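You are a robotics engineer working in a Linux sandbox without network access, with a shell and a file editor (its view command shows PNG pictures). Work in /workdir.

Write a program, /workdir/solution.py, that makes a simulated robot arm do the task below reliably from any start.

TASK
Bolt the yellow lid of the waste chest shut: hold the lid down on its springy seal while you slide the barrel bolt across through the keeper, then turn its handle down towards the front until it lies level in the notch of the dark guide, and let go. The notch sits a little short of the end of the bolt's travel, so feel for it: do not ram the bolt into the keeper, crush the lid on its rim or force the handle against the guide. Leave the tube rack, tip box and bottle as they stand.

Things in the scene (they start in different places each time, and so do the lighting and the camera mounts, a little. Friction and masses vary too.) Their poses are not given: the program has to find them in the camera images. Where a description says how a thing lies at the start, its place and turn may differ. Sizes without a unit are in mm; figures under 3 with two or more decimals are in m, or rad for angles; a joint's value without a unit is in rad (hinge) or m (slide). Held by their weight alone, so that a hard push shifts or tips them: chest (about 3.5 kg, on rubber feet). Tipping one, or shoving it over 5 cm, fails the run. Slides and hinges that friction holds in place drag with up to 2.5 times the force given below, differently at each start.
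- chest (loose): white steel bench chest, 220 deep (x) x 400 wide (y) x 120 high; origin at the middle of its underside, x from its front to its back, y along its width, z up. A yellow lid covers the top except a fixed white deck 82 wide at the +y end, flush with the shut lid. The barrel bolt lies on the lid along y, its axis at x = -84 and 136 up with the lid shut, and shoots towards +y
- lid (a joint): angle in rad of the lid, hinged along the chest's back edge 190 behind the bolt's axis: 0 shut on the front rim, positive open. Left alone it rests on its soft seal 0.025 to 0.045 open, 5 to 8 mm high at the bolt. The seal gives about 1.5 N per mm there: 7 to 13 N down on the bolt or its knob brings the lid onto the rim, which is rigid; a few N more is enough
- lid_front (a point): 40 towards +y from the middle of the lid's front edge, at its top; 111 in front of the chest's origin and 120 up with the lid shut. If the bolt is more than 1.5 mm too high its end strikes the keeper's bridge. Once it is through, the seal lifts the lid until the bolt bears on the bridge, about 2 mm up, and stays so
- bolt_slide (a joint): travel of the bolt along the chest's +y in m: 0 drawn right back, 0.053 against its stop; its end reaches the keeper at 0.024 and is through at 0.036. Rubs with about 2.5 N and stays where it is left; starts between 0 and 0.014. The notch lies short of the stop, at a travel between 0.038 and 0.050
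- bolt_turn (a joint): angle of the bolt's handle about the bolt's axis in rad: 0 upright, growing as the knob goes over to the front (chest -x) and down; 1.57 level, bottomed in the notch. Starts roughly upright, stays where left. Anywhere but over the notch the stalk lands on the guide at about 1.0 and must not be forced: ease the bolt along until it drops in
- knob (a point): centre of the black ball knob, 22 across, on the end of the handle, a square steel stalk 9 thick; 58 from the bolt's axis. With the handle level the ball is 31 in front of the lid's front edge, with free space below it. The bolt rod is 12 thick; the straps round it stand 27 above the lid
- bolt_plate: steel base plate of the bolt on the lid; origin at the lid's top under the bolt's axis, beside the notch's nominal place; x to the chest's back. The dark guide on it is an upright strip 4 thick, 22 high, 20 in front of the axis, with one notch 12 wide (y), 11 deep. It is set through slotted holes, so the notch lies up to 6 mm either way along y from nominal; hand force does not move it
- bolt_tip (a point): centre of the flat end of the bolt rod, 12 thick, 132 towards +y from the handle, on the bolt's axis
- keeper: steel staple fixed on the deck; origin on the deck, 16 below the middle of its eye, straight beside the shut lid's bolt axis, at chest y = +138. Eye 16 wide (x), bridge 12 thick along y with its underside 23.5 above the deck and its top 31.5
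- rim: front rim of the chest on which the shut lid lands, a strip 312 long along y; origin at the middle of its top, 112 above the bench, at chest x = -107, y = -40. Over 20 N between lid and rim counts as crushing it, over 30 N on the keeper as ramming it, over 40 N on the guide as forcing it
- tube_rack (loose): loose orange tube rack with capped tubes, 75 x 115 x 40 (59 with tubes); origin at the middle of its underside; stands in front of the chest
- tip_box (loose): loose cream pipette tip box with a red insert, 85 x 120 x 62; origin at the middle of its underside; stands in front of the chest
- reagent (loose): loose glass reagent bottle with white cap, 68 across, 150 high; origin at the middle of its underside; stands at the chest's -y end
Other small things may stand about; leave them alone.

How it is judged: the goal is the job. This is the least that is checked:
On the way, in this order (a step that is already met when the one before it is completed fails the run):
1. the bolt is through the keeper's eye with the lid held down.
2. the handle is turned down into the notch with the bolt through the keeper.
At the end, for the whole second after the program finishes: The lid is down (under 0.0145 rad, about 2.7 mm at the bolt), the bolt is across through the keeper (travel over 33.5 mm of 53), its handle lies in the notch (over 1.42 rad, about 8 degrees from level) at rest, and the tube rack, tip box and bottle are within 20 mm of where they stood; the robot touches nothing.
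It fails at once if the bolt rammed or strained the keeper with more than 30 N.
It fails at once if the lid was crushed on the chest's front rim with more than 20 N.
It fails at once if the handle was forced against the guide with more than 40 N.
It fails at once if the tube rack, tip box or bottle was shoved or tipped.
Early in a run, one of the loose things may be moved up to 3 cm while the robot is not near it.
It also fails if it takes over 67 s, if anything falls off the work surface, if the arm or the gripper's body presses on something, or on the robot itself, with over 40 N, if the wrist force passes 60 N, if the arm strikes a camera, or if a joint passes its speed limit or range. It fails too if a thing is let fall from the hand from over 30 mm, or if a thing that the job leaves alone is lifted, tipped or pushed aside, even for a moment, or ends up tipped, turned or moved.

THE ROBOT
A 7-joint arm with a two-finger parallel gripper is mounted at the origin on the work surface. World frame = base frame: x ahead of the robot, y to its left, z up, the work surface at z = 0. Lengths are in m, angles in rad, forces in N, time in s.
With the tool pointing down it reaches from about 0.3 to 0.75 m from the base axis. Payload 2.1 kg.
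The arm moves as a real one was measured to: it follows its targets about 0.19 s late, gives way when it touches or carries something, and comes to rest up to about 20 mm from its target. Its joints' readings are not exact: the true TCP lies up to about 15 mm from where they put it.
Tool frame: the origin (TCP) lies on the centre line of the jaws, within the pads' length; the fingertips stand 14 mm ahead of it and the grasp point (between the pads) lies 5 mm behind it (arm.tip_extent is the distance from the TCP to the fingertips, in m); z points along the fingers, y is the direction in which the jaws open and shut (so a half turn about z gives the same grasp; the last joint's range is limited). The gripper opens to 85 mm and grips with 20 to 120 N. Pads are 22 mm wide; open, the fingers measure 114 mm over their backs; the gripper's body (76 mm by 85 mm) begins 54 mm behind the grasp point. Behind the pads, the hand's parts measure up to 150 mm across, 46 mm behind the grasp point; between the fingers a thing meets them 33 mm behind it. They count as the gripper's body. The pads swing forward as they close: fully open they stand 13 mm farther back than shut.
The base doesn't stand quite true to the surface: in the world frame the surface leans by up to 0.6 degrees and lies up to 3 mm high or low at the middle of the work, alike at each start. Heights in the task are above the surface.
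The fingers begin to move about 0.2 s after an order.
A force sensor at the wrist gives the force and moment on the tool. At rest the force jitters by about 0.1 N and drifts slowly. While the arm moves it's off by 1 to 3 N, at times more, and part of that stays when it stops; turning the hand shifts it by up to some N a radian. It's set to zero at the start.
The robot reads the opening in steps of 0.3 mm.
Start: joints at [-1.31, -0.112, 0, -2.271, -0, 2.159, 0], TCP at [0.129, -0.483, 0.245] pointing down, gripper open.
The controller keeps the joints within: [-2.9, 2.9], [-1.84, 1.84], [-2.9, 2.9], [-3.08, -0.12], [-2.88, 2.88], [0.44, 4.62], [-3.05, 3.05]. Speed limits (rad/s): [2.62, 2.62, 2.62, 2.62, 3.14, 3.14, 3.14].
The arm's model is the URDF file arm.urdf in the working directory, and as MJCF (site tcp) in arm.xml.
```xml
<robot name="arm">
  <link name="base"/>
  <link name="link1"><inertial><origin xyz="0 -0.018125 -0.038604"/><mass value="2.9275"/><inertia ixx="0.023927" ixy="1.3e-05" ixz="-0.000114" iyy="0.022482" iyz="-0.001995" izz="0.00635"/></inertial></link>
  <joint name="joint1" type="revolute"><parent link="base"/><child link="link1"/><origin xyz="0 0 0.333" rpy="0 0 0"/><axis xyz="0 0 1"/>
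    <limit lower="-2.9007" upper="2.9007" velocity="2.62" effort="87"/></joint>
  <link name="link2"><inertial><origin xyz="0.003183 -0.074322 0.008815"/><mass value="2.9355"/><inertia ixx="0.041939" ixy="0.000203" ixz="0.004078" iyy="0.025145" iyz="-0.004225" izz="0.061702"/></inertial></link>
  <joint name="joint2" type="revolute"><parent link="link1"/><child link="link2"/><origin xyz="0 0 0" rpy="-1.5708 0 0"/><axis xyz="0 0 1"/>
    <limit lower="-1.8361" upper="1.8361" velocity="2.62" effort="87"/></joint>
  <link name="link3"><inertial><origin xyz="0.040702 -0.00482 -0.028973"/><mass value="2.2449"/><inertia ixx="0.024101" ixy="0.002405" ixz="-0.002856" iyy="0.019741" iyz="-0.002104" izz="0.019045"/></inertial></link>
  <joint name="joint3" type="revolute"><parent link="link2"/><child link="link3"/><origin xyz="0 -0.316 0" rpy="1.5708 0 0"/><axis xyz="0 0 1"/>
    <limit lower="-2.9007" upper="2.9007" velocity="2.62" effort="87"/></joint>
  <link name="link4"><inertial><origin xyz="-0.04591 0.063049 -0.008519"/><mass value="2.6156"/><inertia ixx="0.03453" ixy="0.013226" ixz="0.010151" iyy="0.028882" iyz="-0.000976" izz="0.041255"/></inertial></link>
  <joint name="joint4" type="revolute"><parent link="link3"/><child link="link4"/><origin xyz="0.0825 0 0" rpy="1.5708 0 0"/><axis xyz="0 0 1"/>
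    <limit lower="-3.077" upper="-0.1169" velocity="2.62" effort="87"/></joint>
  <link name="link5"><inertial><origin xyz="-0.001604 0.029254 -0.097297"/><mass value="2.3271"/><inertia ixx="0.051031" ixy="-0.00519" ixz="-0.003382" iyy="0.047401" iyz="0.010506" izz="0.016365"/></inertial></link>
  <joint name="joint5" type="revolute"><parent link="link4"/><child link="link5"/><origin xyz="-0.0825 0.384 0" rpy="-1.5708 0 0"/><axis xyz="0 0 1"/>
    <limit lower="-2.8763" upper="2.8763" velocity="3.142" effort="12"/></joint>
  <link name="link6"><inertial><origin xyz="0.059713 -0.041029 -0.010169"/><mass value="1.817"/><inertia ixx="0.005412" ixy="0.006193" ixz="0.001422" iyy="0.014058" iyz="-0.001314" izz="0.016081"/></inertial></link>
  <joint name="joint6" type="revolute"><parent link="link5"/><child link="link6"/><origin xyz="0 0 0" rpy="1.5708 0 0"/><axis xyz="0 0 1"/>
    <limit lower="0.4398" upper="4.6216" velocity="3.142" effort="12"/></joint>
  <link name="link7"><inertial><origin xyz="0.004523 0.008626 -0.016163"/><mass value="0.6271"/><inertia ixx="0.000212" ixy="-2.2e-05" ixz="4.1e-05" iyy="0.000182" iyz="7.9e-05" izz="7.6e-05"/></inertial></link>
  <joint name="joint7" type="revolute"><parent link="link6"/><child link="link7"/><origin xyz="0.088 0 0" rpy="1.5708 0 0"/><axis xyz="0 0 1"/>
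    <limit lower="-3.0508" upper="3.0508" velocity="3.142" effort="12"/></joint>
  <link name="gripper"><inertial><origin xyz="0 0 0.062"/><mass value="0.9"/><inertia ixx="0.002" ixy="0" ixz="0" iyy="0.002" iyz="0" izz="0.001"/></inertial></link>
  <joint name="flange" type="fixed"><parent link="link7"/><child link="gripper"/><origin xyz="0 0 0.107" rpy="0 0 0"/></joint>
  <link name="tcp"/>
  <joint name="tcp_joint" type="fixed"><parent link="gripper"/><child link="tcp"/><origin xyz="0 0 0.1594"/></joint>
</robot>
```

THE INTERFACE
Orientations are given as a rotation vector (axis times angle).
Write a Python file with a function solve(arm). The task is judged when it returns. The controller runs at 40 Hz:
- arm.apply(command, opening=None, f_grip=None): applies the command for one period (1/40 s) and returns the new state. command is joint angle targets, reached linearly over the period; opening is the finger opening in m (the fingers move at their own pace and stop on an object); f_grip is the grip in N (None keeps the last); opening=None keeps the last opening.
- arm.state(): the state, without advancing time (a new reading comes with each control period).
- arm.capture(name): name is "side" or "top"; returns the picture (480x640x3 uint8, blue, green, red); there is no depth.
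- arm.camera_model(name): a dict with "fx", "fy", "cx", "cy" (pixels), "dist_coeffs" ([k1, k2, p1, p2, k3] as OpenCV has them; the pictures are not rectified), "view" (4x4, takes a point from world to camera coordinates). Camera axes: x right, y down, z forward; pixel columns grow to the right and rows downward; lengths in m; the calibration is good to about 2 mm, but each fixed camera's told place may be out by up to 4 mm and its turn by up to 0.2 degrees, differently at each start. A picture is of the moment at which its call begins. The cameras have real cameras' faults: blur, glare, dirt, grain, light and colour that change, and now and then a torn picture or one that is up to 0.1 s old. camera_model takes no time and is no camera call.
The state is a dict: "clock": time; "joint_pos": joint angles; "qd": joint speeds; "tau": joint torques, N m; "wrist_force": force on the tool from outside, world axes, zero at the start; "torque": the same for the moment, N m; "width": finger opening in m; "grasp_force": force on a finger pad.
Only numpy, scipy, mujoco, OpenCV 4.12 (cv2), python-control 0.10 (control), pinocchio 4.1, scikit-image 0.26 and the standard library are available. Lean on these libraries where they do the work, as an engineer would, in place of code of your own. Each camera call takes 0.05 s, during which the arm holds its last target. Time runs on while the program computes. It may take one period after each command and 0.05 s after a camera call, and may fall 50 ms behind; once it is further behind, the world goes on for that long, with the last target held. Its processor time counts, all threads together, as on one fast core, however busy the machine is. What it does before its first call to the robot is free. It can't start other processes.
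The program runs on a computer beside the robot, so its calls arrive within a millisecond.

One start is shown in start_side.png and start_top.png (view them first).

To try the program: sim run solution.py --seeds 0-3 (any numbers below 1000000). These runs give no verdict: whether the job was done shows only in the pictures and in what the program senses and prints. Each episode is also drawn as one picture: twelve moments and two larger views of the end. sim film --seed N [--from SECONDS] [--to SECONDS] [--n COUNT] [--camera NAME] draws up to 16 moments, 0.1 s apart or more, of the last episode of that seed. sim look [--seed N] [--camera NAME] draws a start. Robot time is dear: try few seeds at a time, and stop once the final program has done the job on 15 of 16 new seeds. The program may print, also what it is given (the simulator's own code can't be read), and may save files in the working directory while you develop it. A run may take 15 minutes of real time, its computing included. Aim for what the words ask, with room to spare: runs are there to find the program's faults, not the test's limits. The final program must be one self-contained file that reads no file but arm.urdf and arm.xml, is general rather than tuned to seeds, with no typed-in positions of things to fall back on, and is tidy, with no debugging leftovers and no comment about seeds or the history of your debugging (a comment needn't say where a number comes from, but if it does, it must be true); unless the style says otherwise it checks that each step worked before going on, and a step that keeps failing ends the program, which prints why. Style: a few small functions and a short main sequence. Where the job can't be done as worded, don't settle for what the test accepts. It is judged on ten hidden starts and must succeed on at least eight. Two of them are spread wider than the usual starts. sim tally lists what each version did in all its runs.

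View /workdir/start_side.png

View /workdir/start_top.png

```bash
cd /workdir; ls -la; cat arm.xml; sim --help; sim run --help; sim look --help; sim film --help; nproc
```

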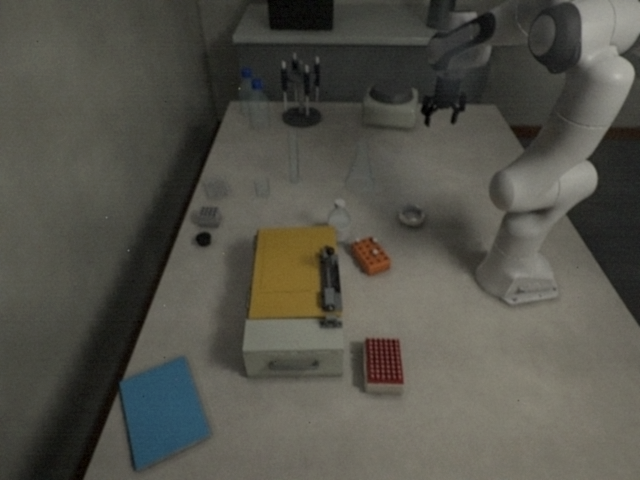

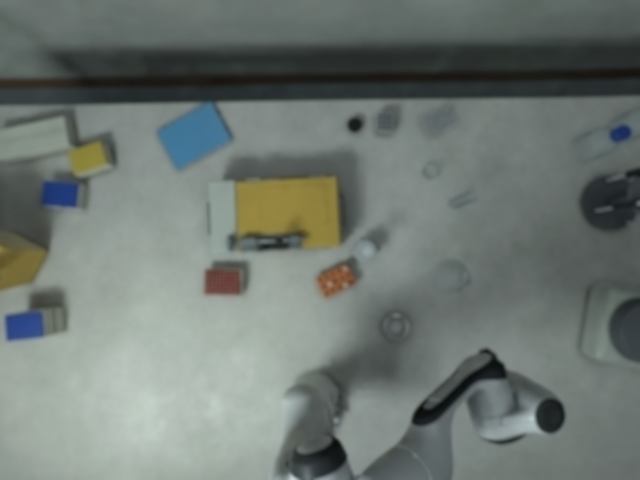

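```text
total 632
drwxr-xr-x  3 agent agent   4096 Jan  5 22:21 .
drwxr-xr-x 23 root  root    4096 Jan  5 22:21 ..
-rw-r--r--  1 agent agent   3548 Jan  1  1970 arm.urdf
-rw-r--r--  1 agent agent   2519 Jan  1  1970 arm.xml
drwxr-xr-x  2 agent agent   4096 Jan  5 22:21 pics
-rw-r--r--  1 agent agent 351605 Jan  1  1970 start_side.png
-rw-r--r--  1 agent agent 271339 Jan  1  1970 start_top.png
<mujoco model="arm">
  <compiler angle="radian" eulerseq="XYZ"/>
  <worldbody>
    <body name="link1" pos="0 0 0.333" euler="0 0 0">
      <joint name="joint1" axis="0 0 1" range="-2.9007 2.9007" armature="0.159"/>
      <inertial pos="0 -0.018125 -0.038604" mass="2.9275" fullinertia="0.023927 0.022482 0.00635 1.3e-05 -0.000114 -0.001995"/>
      <body name="link2" pos="0 0 0" euler="-1.5708 0 0">
        <joint name="joint2" axis="0 0 1" range="-1.8361 1.8361" armature="0.119"/>
        <inertial pos="0.003183 -0.074322 0.008815" mass="2.9355" fullinertia="0.041939 0.025145 0.061702 0.000203 0.004078 -0.004225"/>
        <body name="link3" pos="0 -0.316 0" euler="1.5708 0 0">
          <joint name="joint3" axis="0 0 1" range="-2.9007 2.9007" armature="0.101"/>
          <inertial pos="0.040702 -0.00482 -0.028973" mass="2.2449" fullinertia="0.024101 0.019741 0.019045 0.002405 -0.002856 -0.002104"/>
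          <body name="link4" pos="0.0825 0 0" euler="1.5708 0 0">
            <joint name="joint4" axis="0 0 1" range="-3.077 -0.1169" armature="0.0946"/>
            <inertial pos="-0.04591 0.063049 -0.008519" mass="2.6156" fullinertia="0.03453 0.028882 0.041255 0.013226 0.010151 -0.000976"/>
            <body name="link5" pos="-0.0825 0.384 0" euler="-1.5708 0 0">
              <joint name="joint5" axis="0 0 1" range="-2.8763 2.8763" armature="0.0529"/>
              <inertial pos="-0.001604 0.029254 -0.097297" mass="2.3271" fullinertia="0.051031 0.047401 0.016365 -0.00519 -0.003382 0.010506"/>
              <body name="link6" pos="0 0 0" euler="1.5708 0 0">
                <joint name="joint6" axis="0 0 1" range="0.4398 4.6216" armature="0.0323"/>
                <inertial pos="0.059713 -0.041029 -0.010169" mass="1.817" fullinertia="0.005412 0.014058 0.016081 0.006193 0.001422 -0.001314"/>
                <body name="link7" pos="0.088 0 0" euler="1.5708 0 0">
                  <joint name="joint7" axis="0 0 1" range="-3.0508 3.0508" armature="0.027"/>
                  <inertial pos="0.004523 0.008626 -0.016163" mass="0.6271" fullinertia="0.000212 0.000182 7.6e-05 -2.2e-05 4.1e-05 7.9e-05"/>
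                  <body name="gripper" pos="0 0 0.107" euler="0 0 0">
                    <inertial pos="0 0 0.062" mass="0.9" diaginertia="0.002 0.002 0.001"/>
                    <site name="tcp" pos="0 0 0.1594"/>
                  </body>
                </body>
              </body>
            </body>
          </body>
        </body>
      </body>
    </body>
  </worldbody>
</mujoco>usage: sim [-h] {run,look,film,tally} ...

positional arguments:
  {run,look,film,tally}

options:
  -h, --help            show this help message and exit
usage: sim run [-h] [--seeds SEEDS] [--film] program

positional arguments:
  program

options:
  -h, --help     show this help message and exit
  --seeds SEEDS
  --film
usage: sim look [-h] [--seed SEED] [--camera CAMERA]

options:
  -h, --help       show this help message and exit
  --seed SEED
  --camera CAMERA
usage: sim film [-h] [--seed SEED] [--from START] [--to STOP] [--n N]
                [--camera CAMERA]

options:
  -h, --help       show this help message and exit
  --seed SEED
  --from START
  --to STOP
  --n N
  --camera CAMERA
4
```

```bash
cd /workdir; mkdir -p data; cat > grab.py <<'E'
import numpy as np, pickle, time, os
def solve(arm):
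    d={n:dict(model=arm.camera_model(n),imgs=[arm.capture(n) for _ in range(7)]) for n in ("side","top")}
    d['state']=arm.state()
    tag="%.6f"%d['top']['model']['view'][0][3]
    print(tag,d['side']['model'],d['top']['model'],d['state'])
    pickle.dump(d,open("data/g_%s.pkl"%tag,"wb"))
E
sim run grab.py --seeds 0-0; ls data pics; sim look --seed 1
```

```text
seed 0: ran (2.0 s)
  peaks (forces smoothed over 0.04 s; joint_speed as a share of its limit): {'wrist_N': 0.05, 'joint_speed': 0.0}
  printed:
    -0.046525 {'fx': 423.28, 'fy': 423.28, 'cx': 319.5, 'cy': 239.5, 'dist_coeffs': array([-0.05,  0.06,  0.  ,  0.  ,  0.  ]), 'view': array([[-0.99975703, -0.01904418,  0.01109973,  0.51117113],
           [-0.02082329,  0.65079883, -0.75896461,  0.14460082],
           [ 0.00723017, -0.75901134, -0.65103726,  1.19056993],
           [ 0.        ,  0.        ,  0.        ,  1.        ]])} {'fx': 439.52, 'fy': 439.52, 'cx': 319.5, 'cy': 239.5, 'dist_coeffs': array([-0.05,  0.06,  0.  ,  0.  ,  0.  ]), 'view': array([[-0.00594459, -0.9999751 ,  0.00380242, -0.04652464],
           [-0.99769129,  0.00567367, -0.06767502,  0.51978705],
           [ 0.06765176, -0.00419594, -0.99770017,  1.41267888],
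           [ 0.        ,  0.        ,  0.        ,  1.        ]])} {'clock': 0.7, 'joint_pos': array([-1.31000389e+00, -1.07733331e-01, -1.98859982e-06, -2.27529820e+00,
           -4.54106540e-06,  2.15867662e+00, -1.18236730e-06]), 'qd': array([-0.00027376,  0.00096903, -0.00064463, -0.00075523, -0.00033223,
           -0.00072037,  0.00038871]), 'tau': array([ -0.07177391, -27.6928061 ,  -0.19580168,  23.77663466,
             0.63433784,   2.6655719 ,   0.05732894]), 'wrist_force': array([-0.05674283, -0.05252165,  0.02860597]), 'torque': array([0.00483002, 0.00693423, 0.00226794]), 'grasp_force': 0.0, 'width': 0.085347}
1 run
data:
g_-0.046525.pkl

pics:
picture: /workdir/pics/look_1.png
```

View /workdir/pics/look_1.png

```bash
cd /workdir; sim look --seed 1 --camera foo; sim run grab.py --seeds 1-11 | grep -E "^seed|^    -?[0-9]" | cut -c1-40
```

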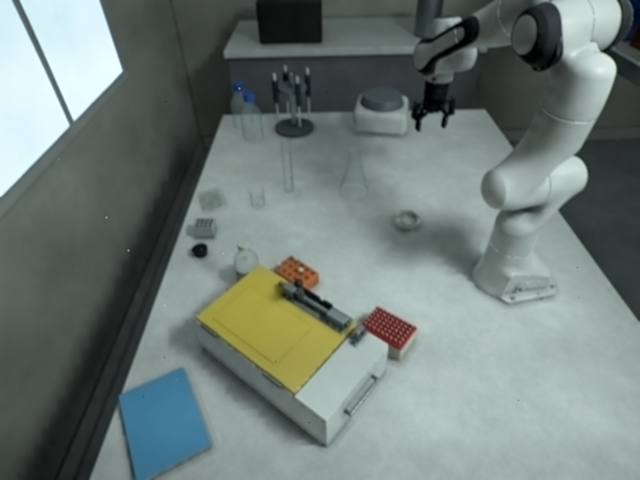

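```text
seed 1: ran (2.0 s)
    -0.026159 {'fx': 423.28, 'fy': 423.2
seed 2: ran (2.0 s)
    -0.058684 {'fx': 423.28, 'fy': 423.2
seed 3: ran (2.0 s)
    -0.033309 {'fx': 423.28, 'fy': 423.2
seed 4: ran (2.0 s)
    -0.036231 {'fx': 423.28, 'fy': 423.2
seed 5: ran (2.0 s)
    -0.039963 {'fx': 423.28, 'fy': 423.2
seed 6: ran (2.0 s)
    -0.058452 {'fx': 423.28, 'fy': 423.2
seed 7: ran (2.0 s)
    -0.039103 {'fx': 423.28, 'fy': 423.2
seed 8: ran (2.0 s)
    -0.069674 {'fx': 423.28, 'fy': 423.2
seed 9: ran (2.0 s)
    -0.029674 {'fx': 423.28, 'fy': 423.2
seed 10: ran (2.0 s)
    -0.065813 {'fx': 423.28, 'fy': 423.2
seed 11: ran (2.0 s)
    -0.023557 {'fx': 423.28, 'fy': 423.2
refused: cameras: side, top
```

```bash
cd /workdir; i=0; for t in -0.046525 -0.026159 -0.058684 -0.033309 -0.036231 -0.039963 -0.058452 -0.039103 -0.069674 -0.029674 -0.065813 -0.023557; do mv data/g_$t.pkl data/s$i.pkl; i=$((i+1)); done
cat > v.py <<'E'
import pickle,cv2,numpy as np
D=[pickle.load(open(f'data/s{i}.pkl','rb')) for i in range(12)]
for n in('side','top'):
    ims=[np.median(d[n]['imgs'],0).astype(np.uint8) for d in D]
    cv2.imwrite(f'pics/all_{n}.png',np.vstack([np.hstack(ims[i:i+3]) for i in range(0,12,3)]))
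E
python3 v.py
```

View /workdir/pics/all_side.png

View /workdir/pics/all_top.png

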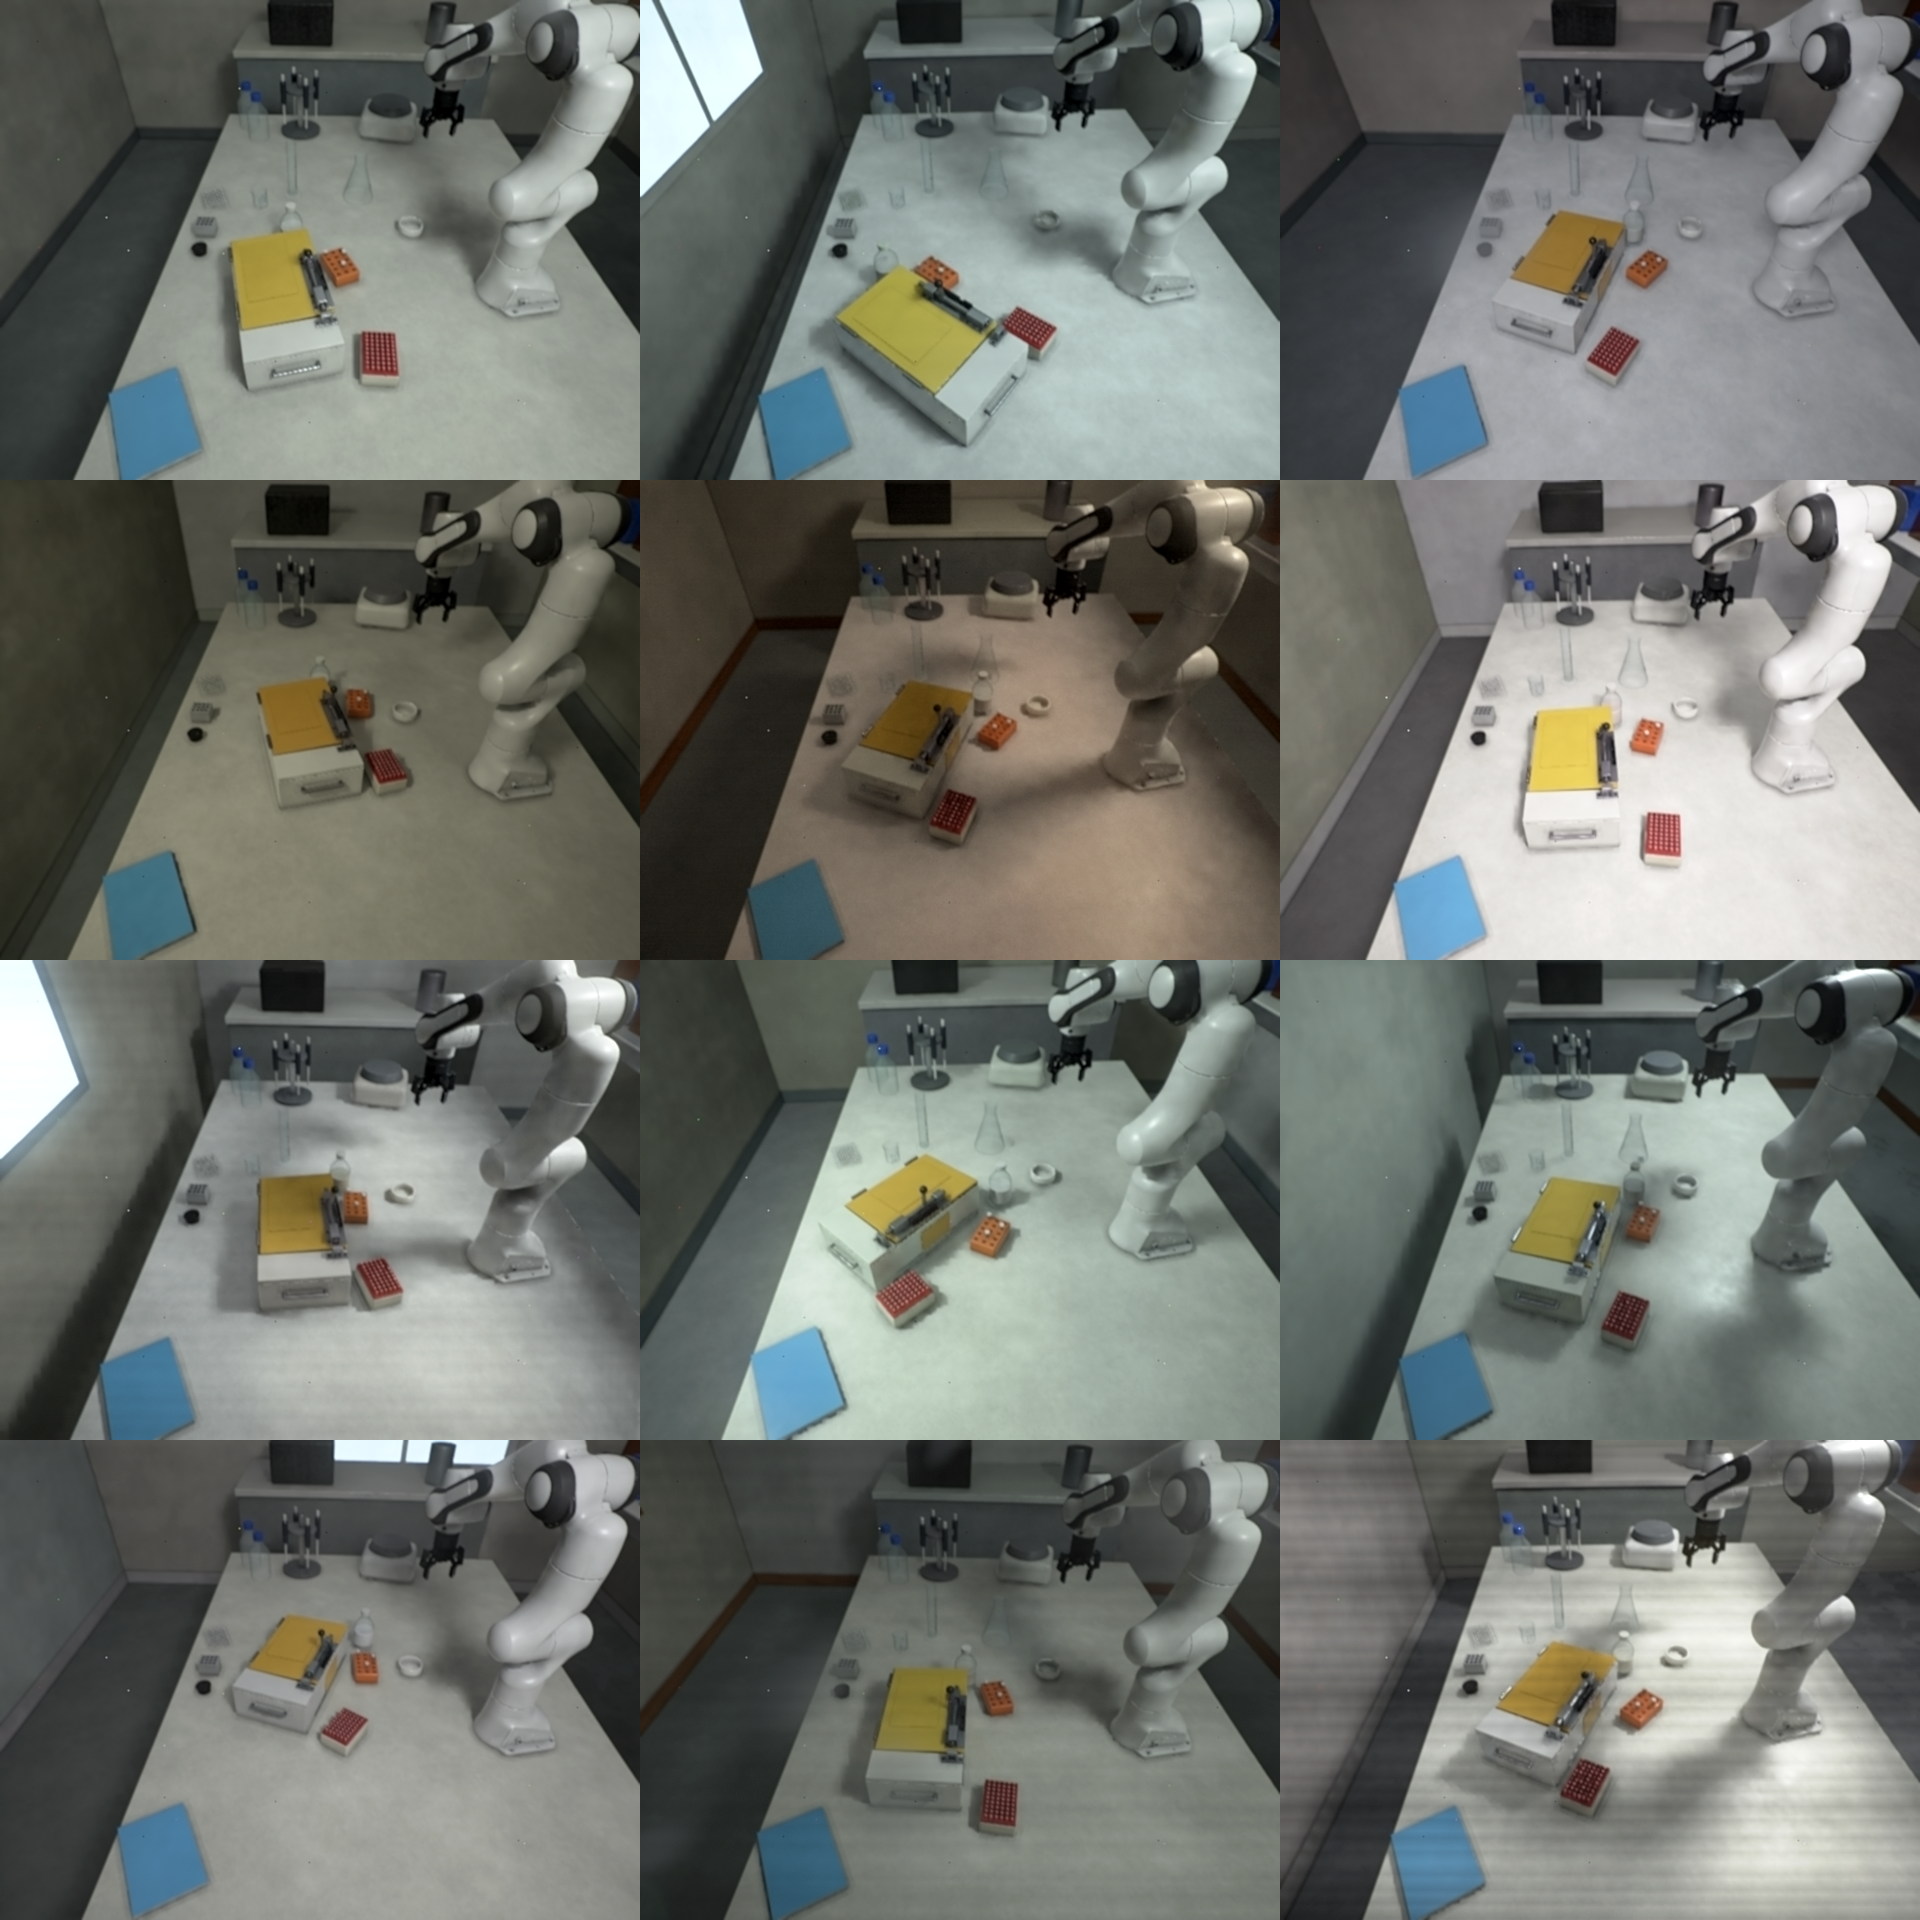

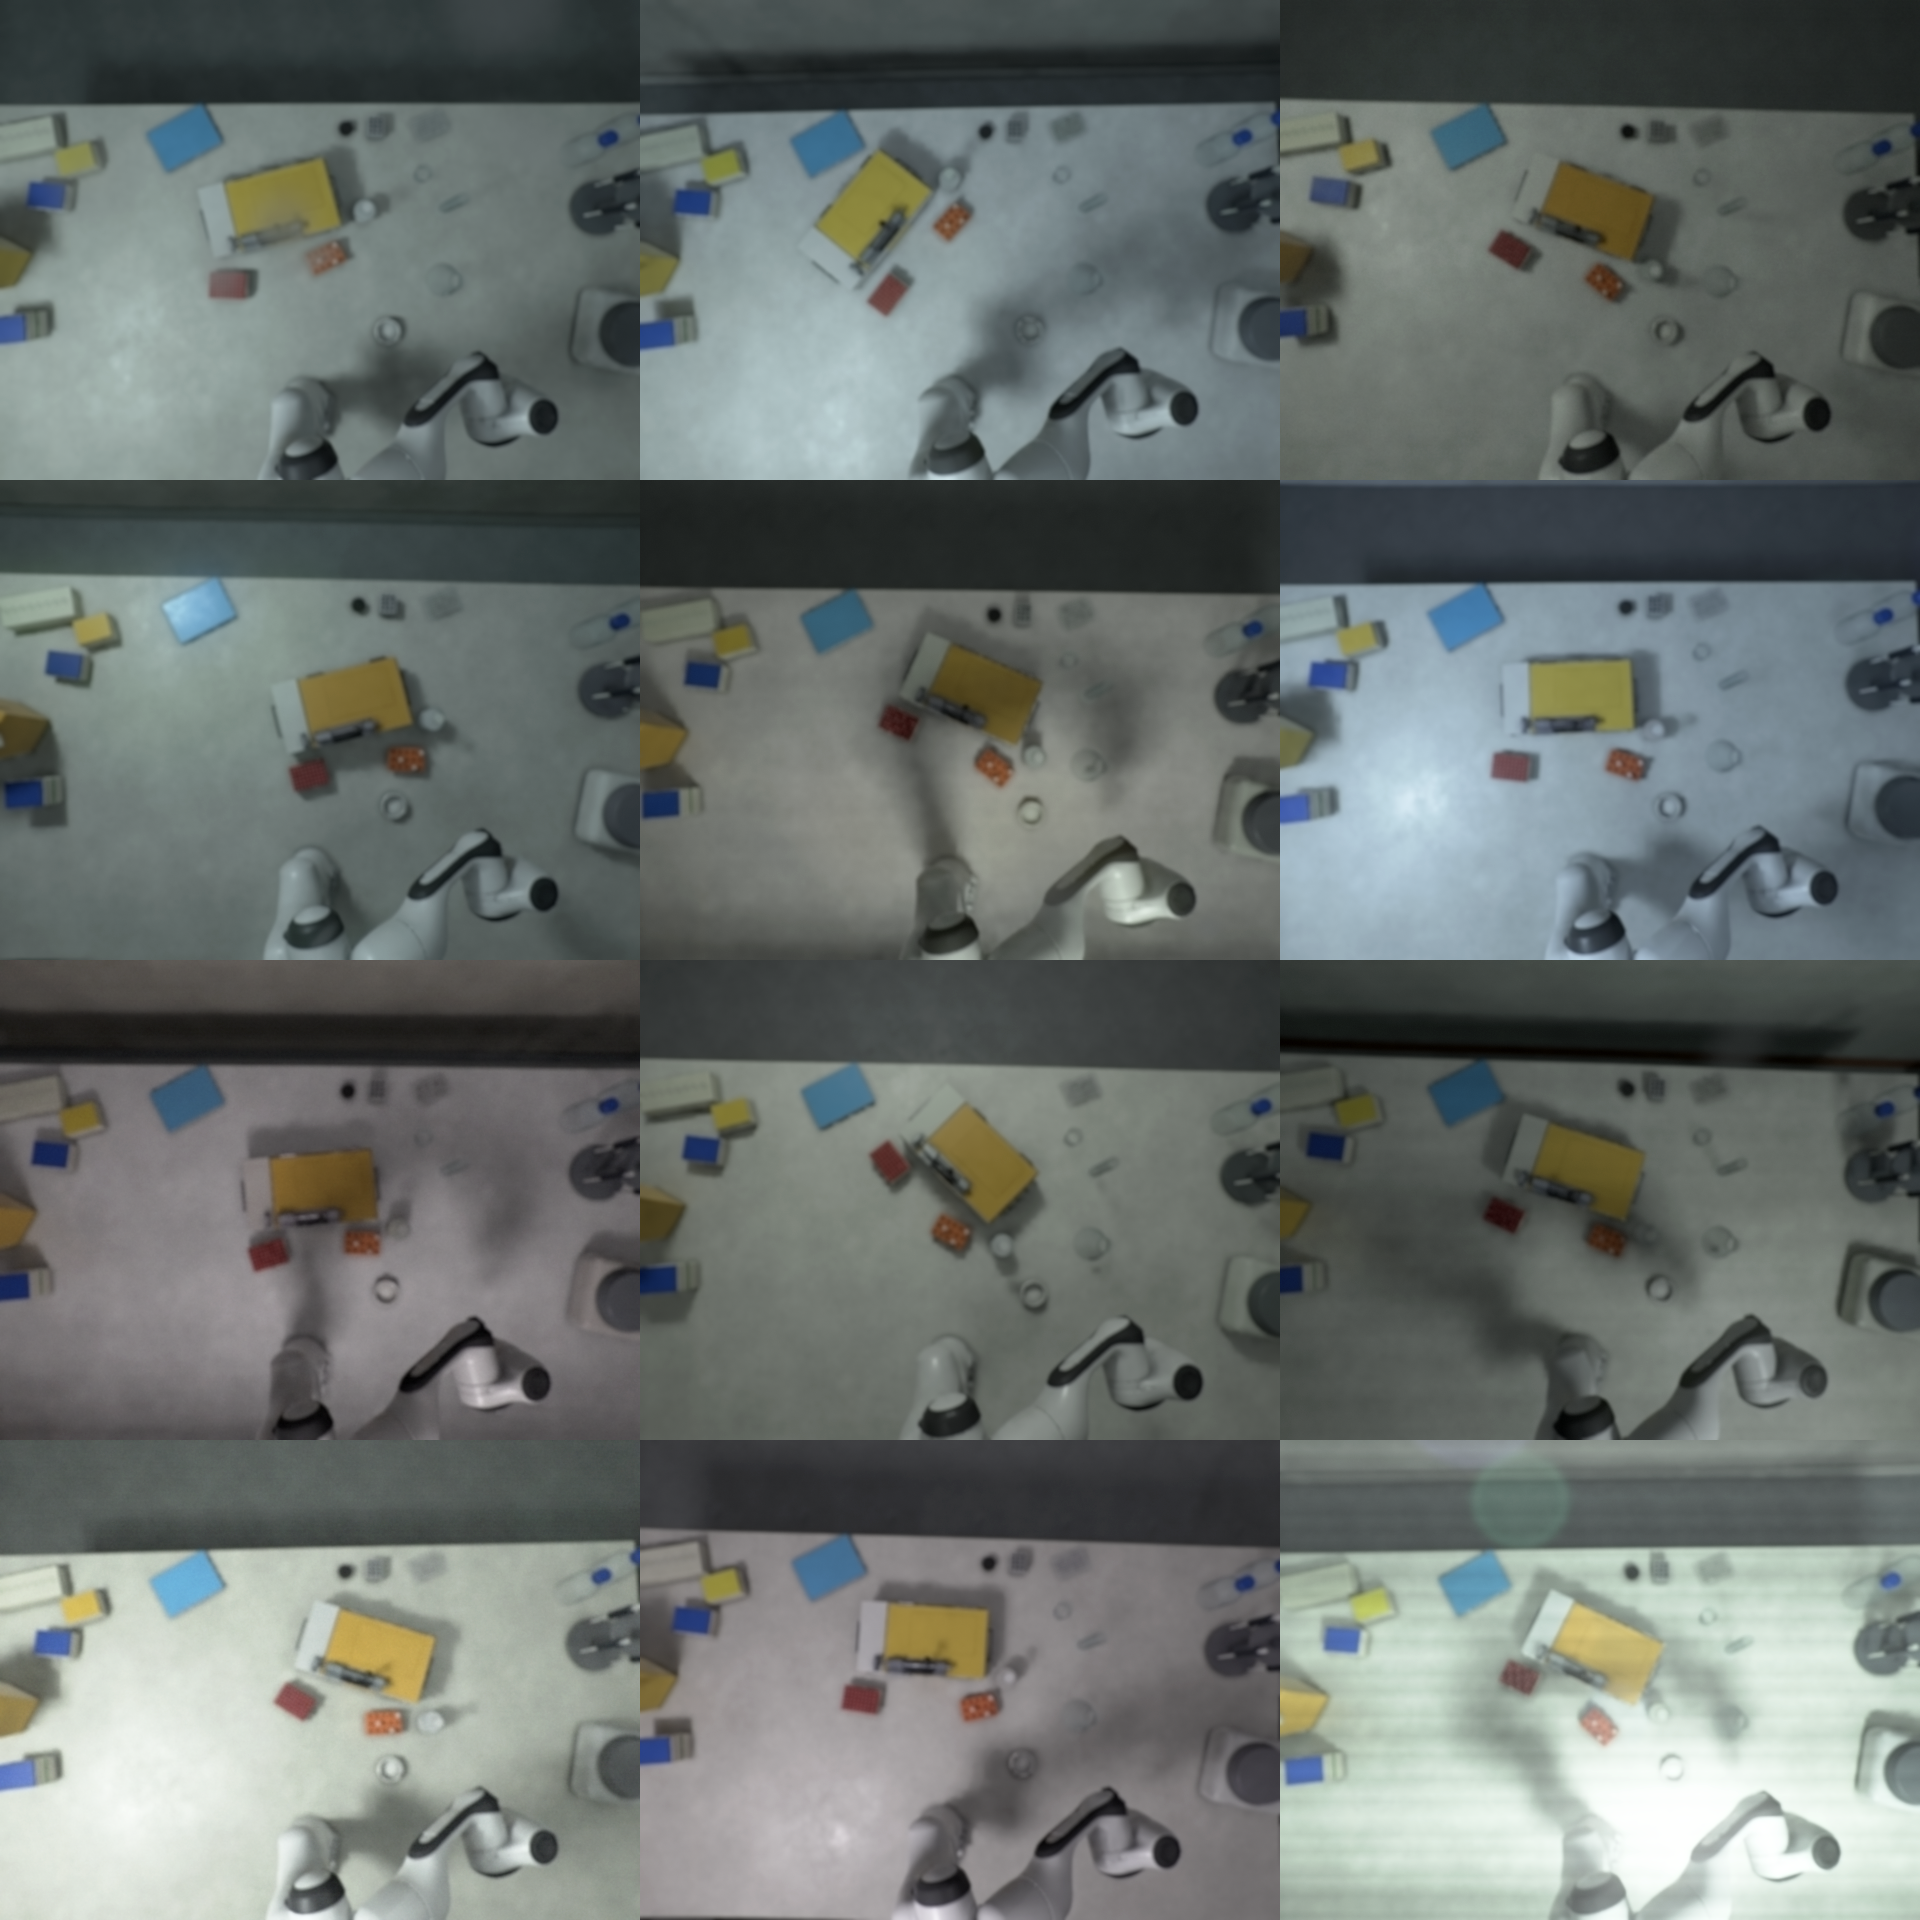

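```bash
cd /workdir; cat > vis.py <<'E'
import cv2, numpy as np
from scipy.ndimage import map_coordinates, gaussian_filter1d
from scipy.optimize import least_squares
from scipy.spatial.transform import Rotation

LID = np.array([[-0.111, -0.200, 0.127], [0.108, -0.200, 0.120], [0.108, 0.117, 0.120], [-0.111, 0.117, 0.127]])

class Failure(Exception): pass

def yaw_matrix(yaw):
    return Rotation.from_euler("z", yaw).as_matrix()

def to_world(pose, points):
    return np.asarray(points) @ yaw_matrix(pose[2]).T + [pose[0], pose[1], 0.0]

class View:
    def __init__(self, model, imgs):
        self.K = np.array([[model["fx"], 0, model["cx"]], [0, model["fy"], model["cy"]], [0, 0, 1]])
        self.dist = np.asarray(model["dist_coeffs"], float)
        view = np.asarray(model["view"])
        self.R, self.t = view[:3, :3], view[:3, 3]
        self.image = np.median(imgs, 0).astype(np.float32)
        b, g, r = cv2.split(self.image / np.median(self.image[140:400:4, 180:480:4], (0, 1)))
        self.grey = (b + g + r) / 3
        self.yellow = np.minimum(r, 1.3 * g) - b
    def project(self, p):
        return cv2.projectPoints(np.reshape(p, (-1, 3)), cv2.Rodrigues(self.R)[0], self.t, self.K, self.dist)[0][:, 0]
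    def on_plane(self, px, z):
        xy = cv2.undistortPoints(np.float64(px).reshape(-1, 1, 2), self.K, self.dist)[:, 0]
        rays = np.c_[xy, np.ones(len(xy))] @ self.R
        eye = -self.R.T @ self.t
        return eye + rays * (z - eye[2]) / rays[:, 2:]

def rough_pose(view):
    best = None
    for level in (0.2, 0.35, 0.5):
        mask = np.uint8(view.yellow > level * (view.grey + 0.05))
        mask = cv2.morphologyEx(mask, cv2.MORPH_OPEN, np.ones((5, 5), np.uint8))
        for c in cv2.findContours(mask, cv2.RETR_EXTERNAL, cv2.CHAIN_APPROX_SIMPLE)[0]:
            if cv2.contourArea(c) < 2000: continue
            centre, (a, b), ang = cv2.minAreaRect(np.float32(view.on_plane(c, LID[:, 2].mean())[:, :2]))
            if a > b: a, b, ang = b, a, ang + 90
            err = abs(a - 0.219) + abs(b - 0.317)
            if best is None or err < best[0]: best = err, centre, np.radians((ang + 90) % 180 - 90)
    err, centre, yaw = best
    return np.r_[centre - (yaw_matrix(yaw) @ LID.mean(0))[:2], yaw], err

def lid_edges(view, pose, reach):
    s = np.linspace(0.06, 0.94, 24)[:, None]
    ends = list(zip(LID, np.roll(LID, -1, 0)))
    pts = np.vstack([a + s * (b - a) for a, b in ends])
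    along = np.repeat([b - a for a, b in ends], len(s), 0)
    px = view.project(to_world(pose, pts))
    t = view.project(to_world(pose, pts + 0.01 * along)) - px
    n = t[:, ::-1] * [-1, 1] / np.linalg.norm(t, axis=1, keepdims=True)
    steps = np.arange(-reach, reach + 0.01, 0.25)
    grid = px[:, None] + steps[:, None] * n[:, None]
    prof = map_coordinates(view.yellow, [grid[..., 1], grid[..., 0]], order=1)
    fall = -gaussian_filter1d(prof, 4, axis=1, order=1, mode="nearest")
    k = fall.argmax(1)
    lid = np.median(prof[:, 0])
    ok = (prof[:, 0] > 0.6 * lid) & (prof[:, -1] < 0.3 * lid)
    return pts[ok], (px + steps[k, None] * n)[ok], n[ok]

def refine(views, pose):
    for reach in (10, 5):
        E = [lid_edges(v, pose, reach) for v in views]
        def res(p):
            return np.concatenate([((v.project(to_world(p, a)) - b) * n).sum(1) for v, (a, b, n) in zip(views, E)])
        fit = least_squares(res, pose, loss="cauchy", f_scale=0.7, x_scale=[1, 1, 5])
        pose = fit.x
    return pose, fit.fun, E
E
cat > v2.py <<'E'
from vis import *
import pickle,time
np.set_printoptions(precision=2,suppress=True,linewidth=200)
T=[];TT=[]
for i in range(12):
    d=pickle.load(open(f'data/s{i}.pkl','rb'))
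    S,Tp=[View(d[n]['model'],d[n]['imgs']) for n in('side','top')]
    p,e=rough_pose(Tp)
    pt,rt,Et=refine([Tp],p); ps,rs,Es=refine([S],pt)
    def per(r,E):
        a=E[0][0]; return np.array([np.median(r[m]) if m.any() else np.nan for m in(a[:,1]<-.1999,a[:,0]>.1079,a[:,1]>.1169,a[:,0]<-.1109)])
    u=[1e3,1e3,57.3]
    print(i,'%.3f'%e,pt*u,(p-pt)*u,(ps-pt)*u,len(rt),len(rs),per(rt,Et),per(rs,Es))
    for V,pp,L in((S,ps,T),(Tp,pt,TT)):
        c=V.project(to_world(pp,[-.084,.02,.16]))[0].round().astype(int)
        im=V.image[c[1]-40:c[1]+40,c[0]-40:c[0]+40]; im=np.clip(im/np.percentile(im,97),0,1)**.7*255
        im=cv2.resize(im,None,fx=6,fy=6,interpolation=cv2.INTER_CUBIC).clip(0,255).astype(np.uint8)
        for q in V.project(to_world(pp,[[-.081,-.024,.2005],[-.081,-.010,.2005]])):
            cv2.circle(im,tuple(((q-c+40.5)*6).astype(int).tolist()),2,(0,0,255),-1)
        L.append(im)
for n,L in(('s',T),('t',TT)): cv2.imwrite(f'pics/z{n}.png',np.vstack([np.hstack(L[i:i+4]) for i in range(0,12,4)]))
E
python3 v2.py
```

View /workdir/pics/zs.png

```text
0 0.008 [610.53 106.02  14.8 ] [ 4.31 -3.72 -0.39] [-5.9   3.79 -0.35] 75 73 [0.27 0.17 1.74 1.2 ] [0.97 0.06 0.62 2.17]
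1 0.008 [578.71 255.95  50.72] [ 5.92 -0.57 -0.3 ] [ 2.79 -2.03 -0.39] 76 70 [0.26 0.15 2.02 1.44] [0.31 0.01 2.64 1.91]
2 0.004 [616.67   7.75 -18.86] [ 1.31 -5.66 -0.4 ] [ 1.58 11.96  0.24] 76 74 [0.31 0.24 2.17 1.72] [0.25 0.13 2.51 1.48]
3 0.002 [538.64 -87.37  15.32] [ 2.78 -4.7  -0.02] [ 1.57  5.44 -0.68] 74 71 [0.31 0.09 1.69 1.28] [-0.04  0.06 -0.03  0.83]
4 0.009 [610.54 -66.22 -22.88] [ 4.74  0.07 -0.62] [ 7.01 14.13  0.91] 75 76 [2.47 0.12 0.39 2.02] [0.77 0.18 0.96 0.34]
5 0.008 [572.06  48.31   1.76] [ 2.7   0.43 -0.37] [ 0.65  8.37 -0.  ] 76 73 [1.7  0.04 0.56 1.49] [0.78 0.08 0.7  2.02]
6 0.007 [543.99 -18.77   6.38] [ 7.68 -2.18 -2.03] [ 3.23  3.59 -0.59] 74 72 [0.23 0.22 1.86 1.79] [1.07 0.03 0.68 1.83]
7 0.005 [653.56 -44.12 -42.85] [-2.82 -5.81  0.03] [ 5.85  6.84 -0.07] 74 74 [0.49 0.26 1.12 1.46] [0.29 0.25 2.14 0.45]
8 0.007 [607.85  29.66 -15.74] [ 1.48 -4.46 -0.73] [-4.11 -4.27 -0.24] 74 74 [0.31 0.08 2.2  0.76] [1.36 0.14 0.45 1.78]
9 0.008 [ 601.11 -185.22  -17.96] [ 2.99 -5.24 -1.39] [-4.   12.81  0.01] 75 73 [0.41 0.22 1.31 1.  ] [1.29 0.15 0.45 1.43]
10 0.009 [608.02  67.46  -1.78] [ 5.68 -5.6  -0.78] [-0.11  8.59 -0.19] 75 75 [0.28 0.1  1.71 1.47] [0.74 0.12 0.79 1.4 ]
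11 0.013 [611.31  -2.17 -26.07] [ 6.39 -6.82 -1.25] [ 6.43 -1.29  0.03] 71 75 [0.22 0.03 2.26 1.66] [1.22 0.14 0.49 1.42]
```

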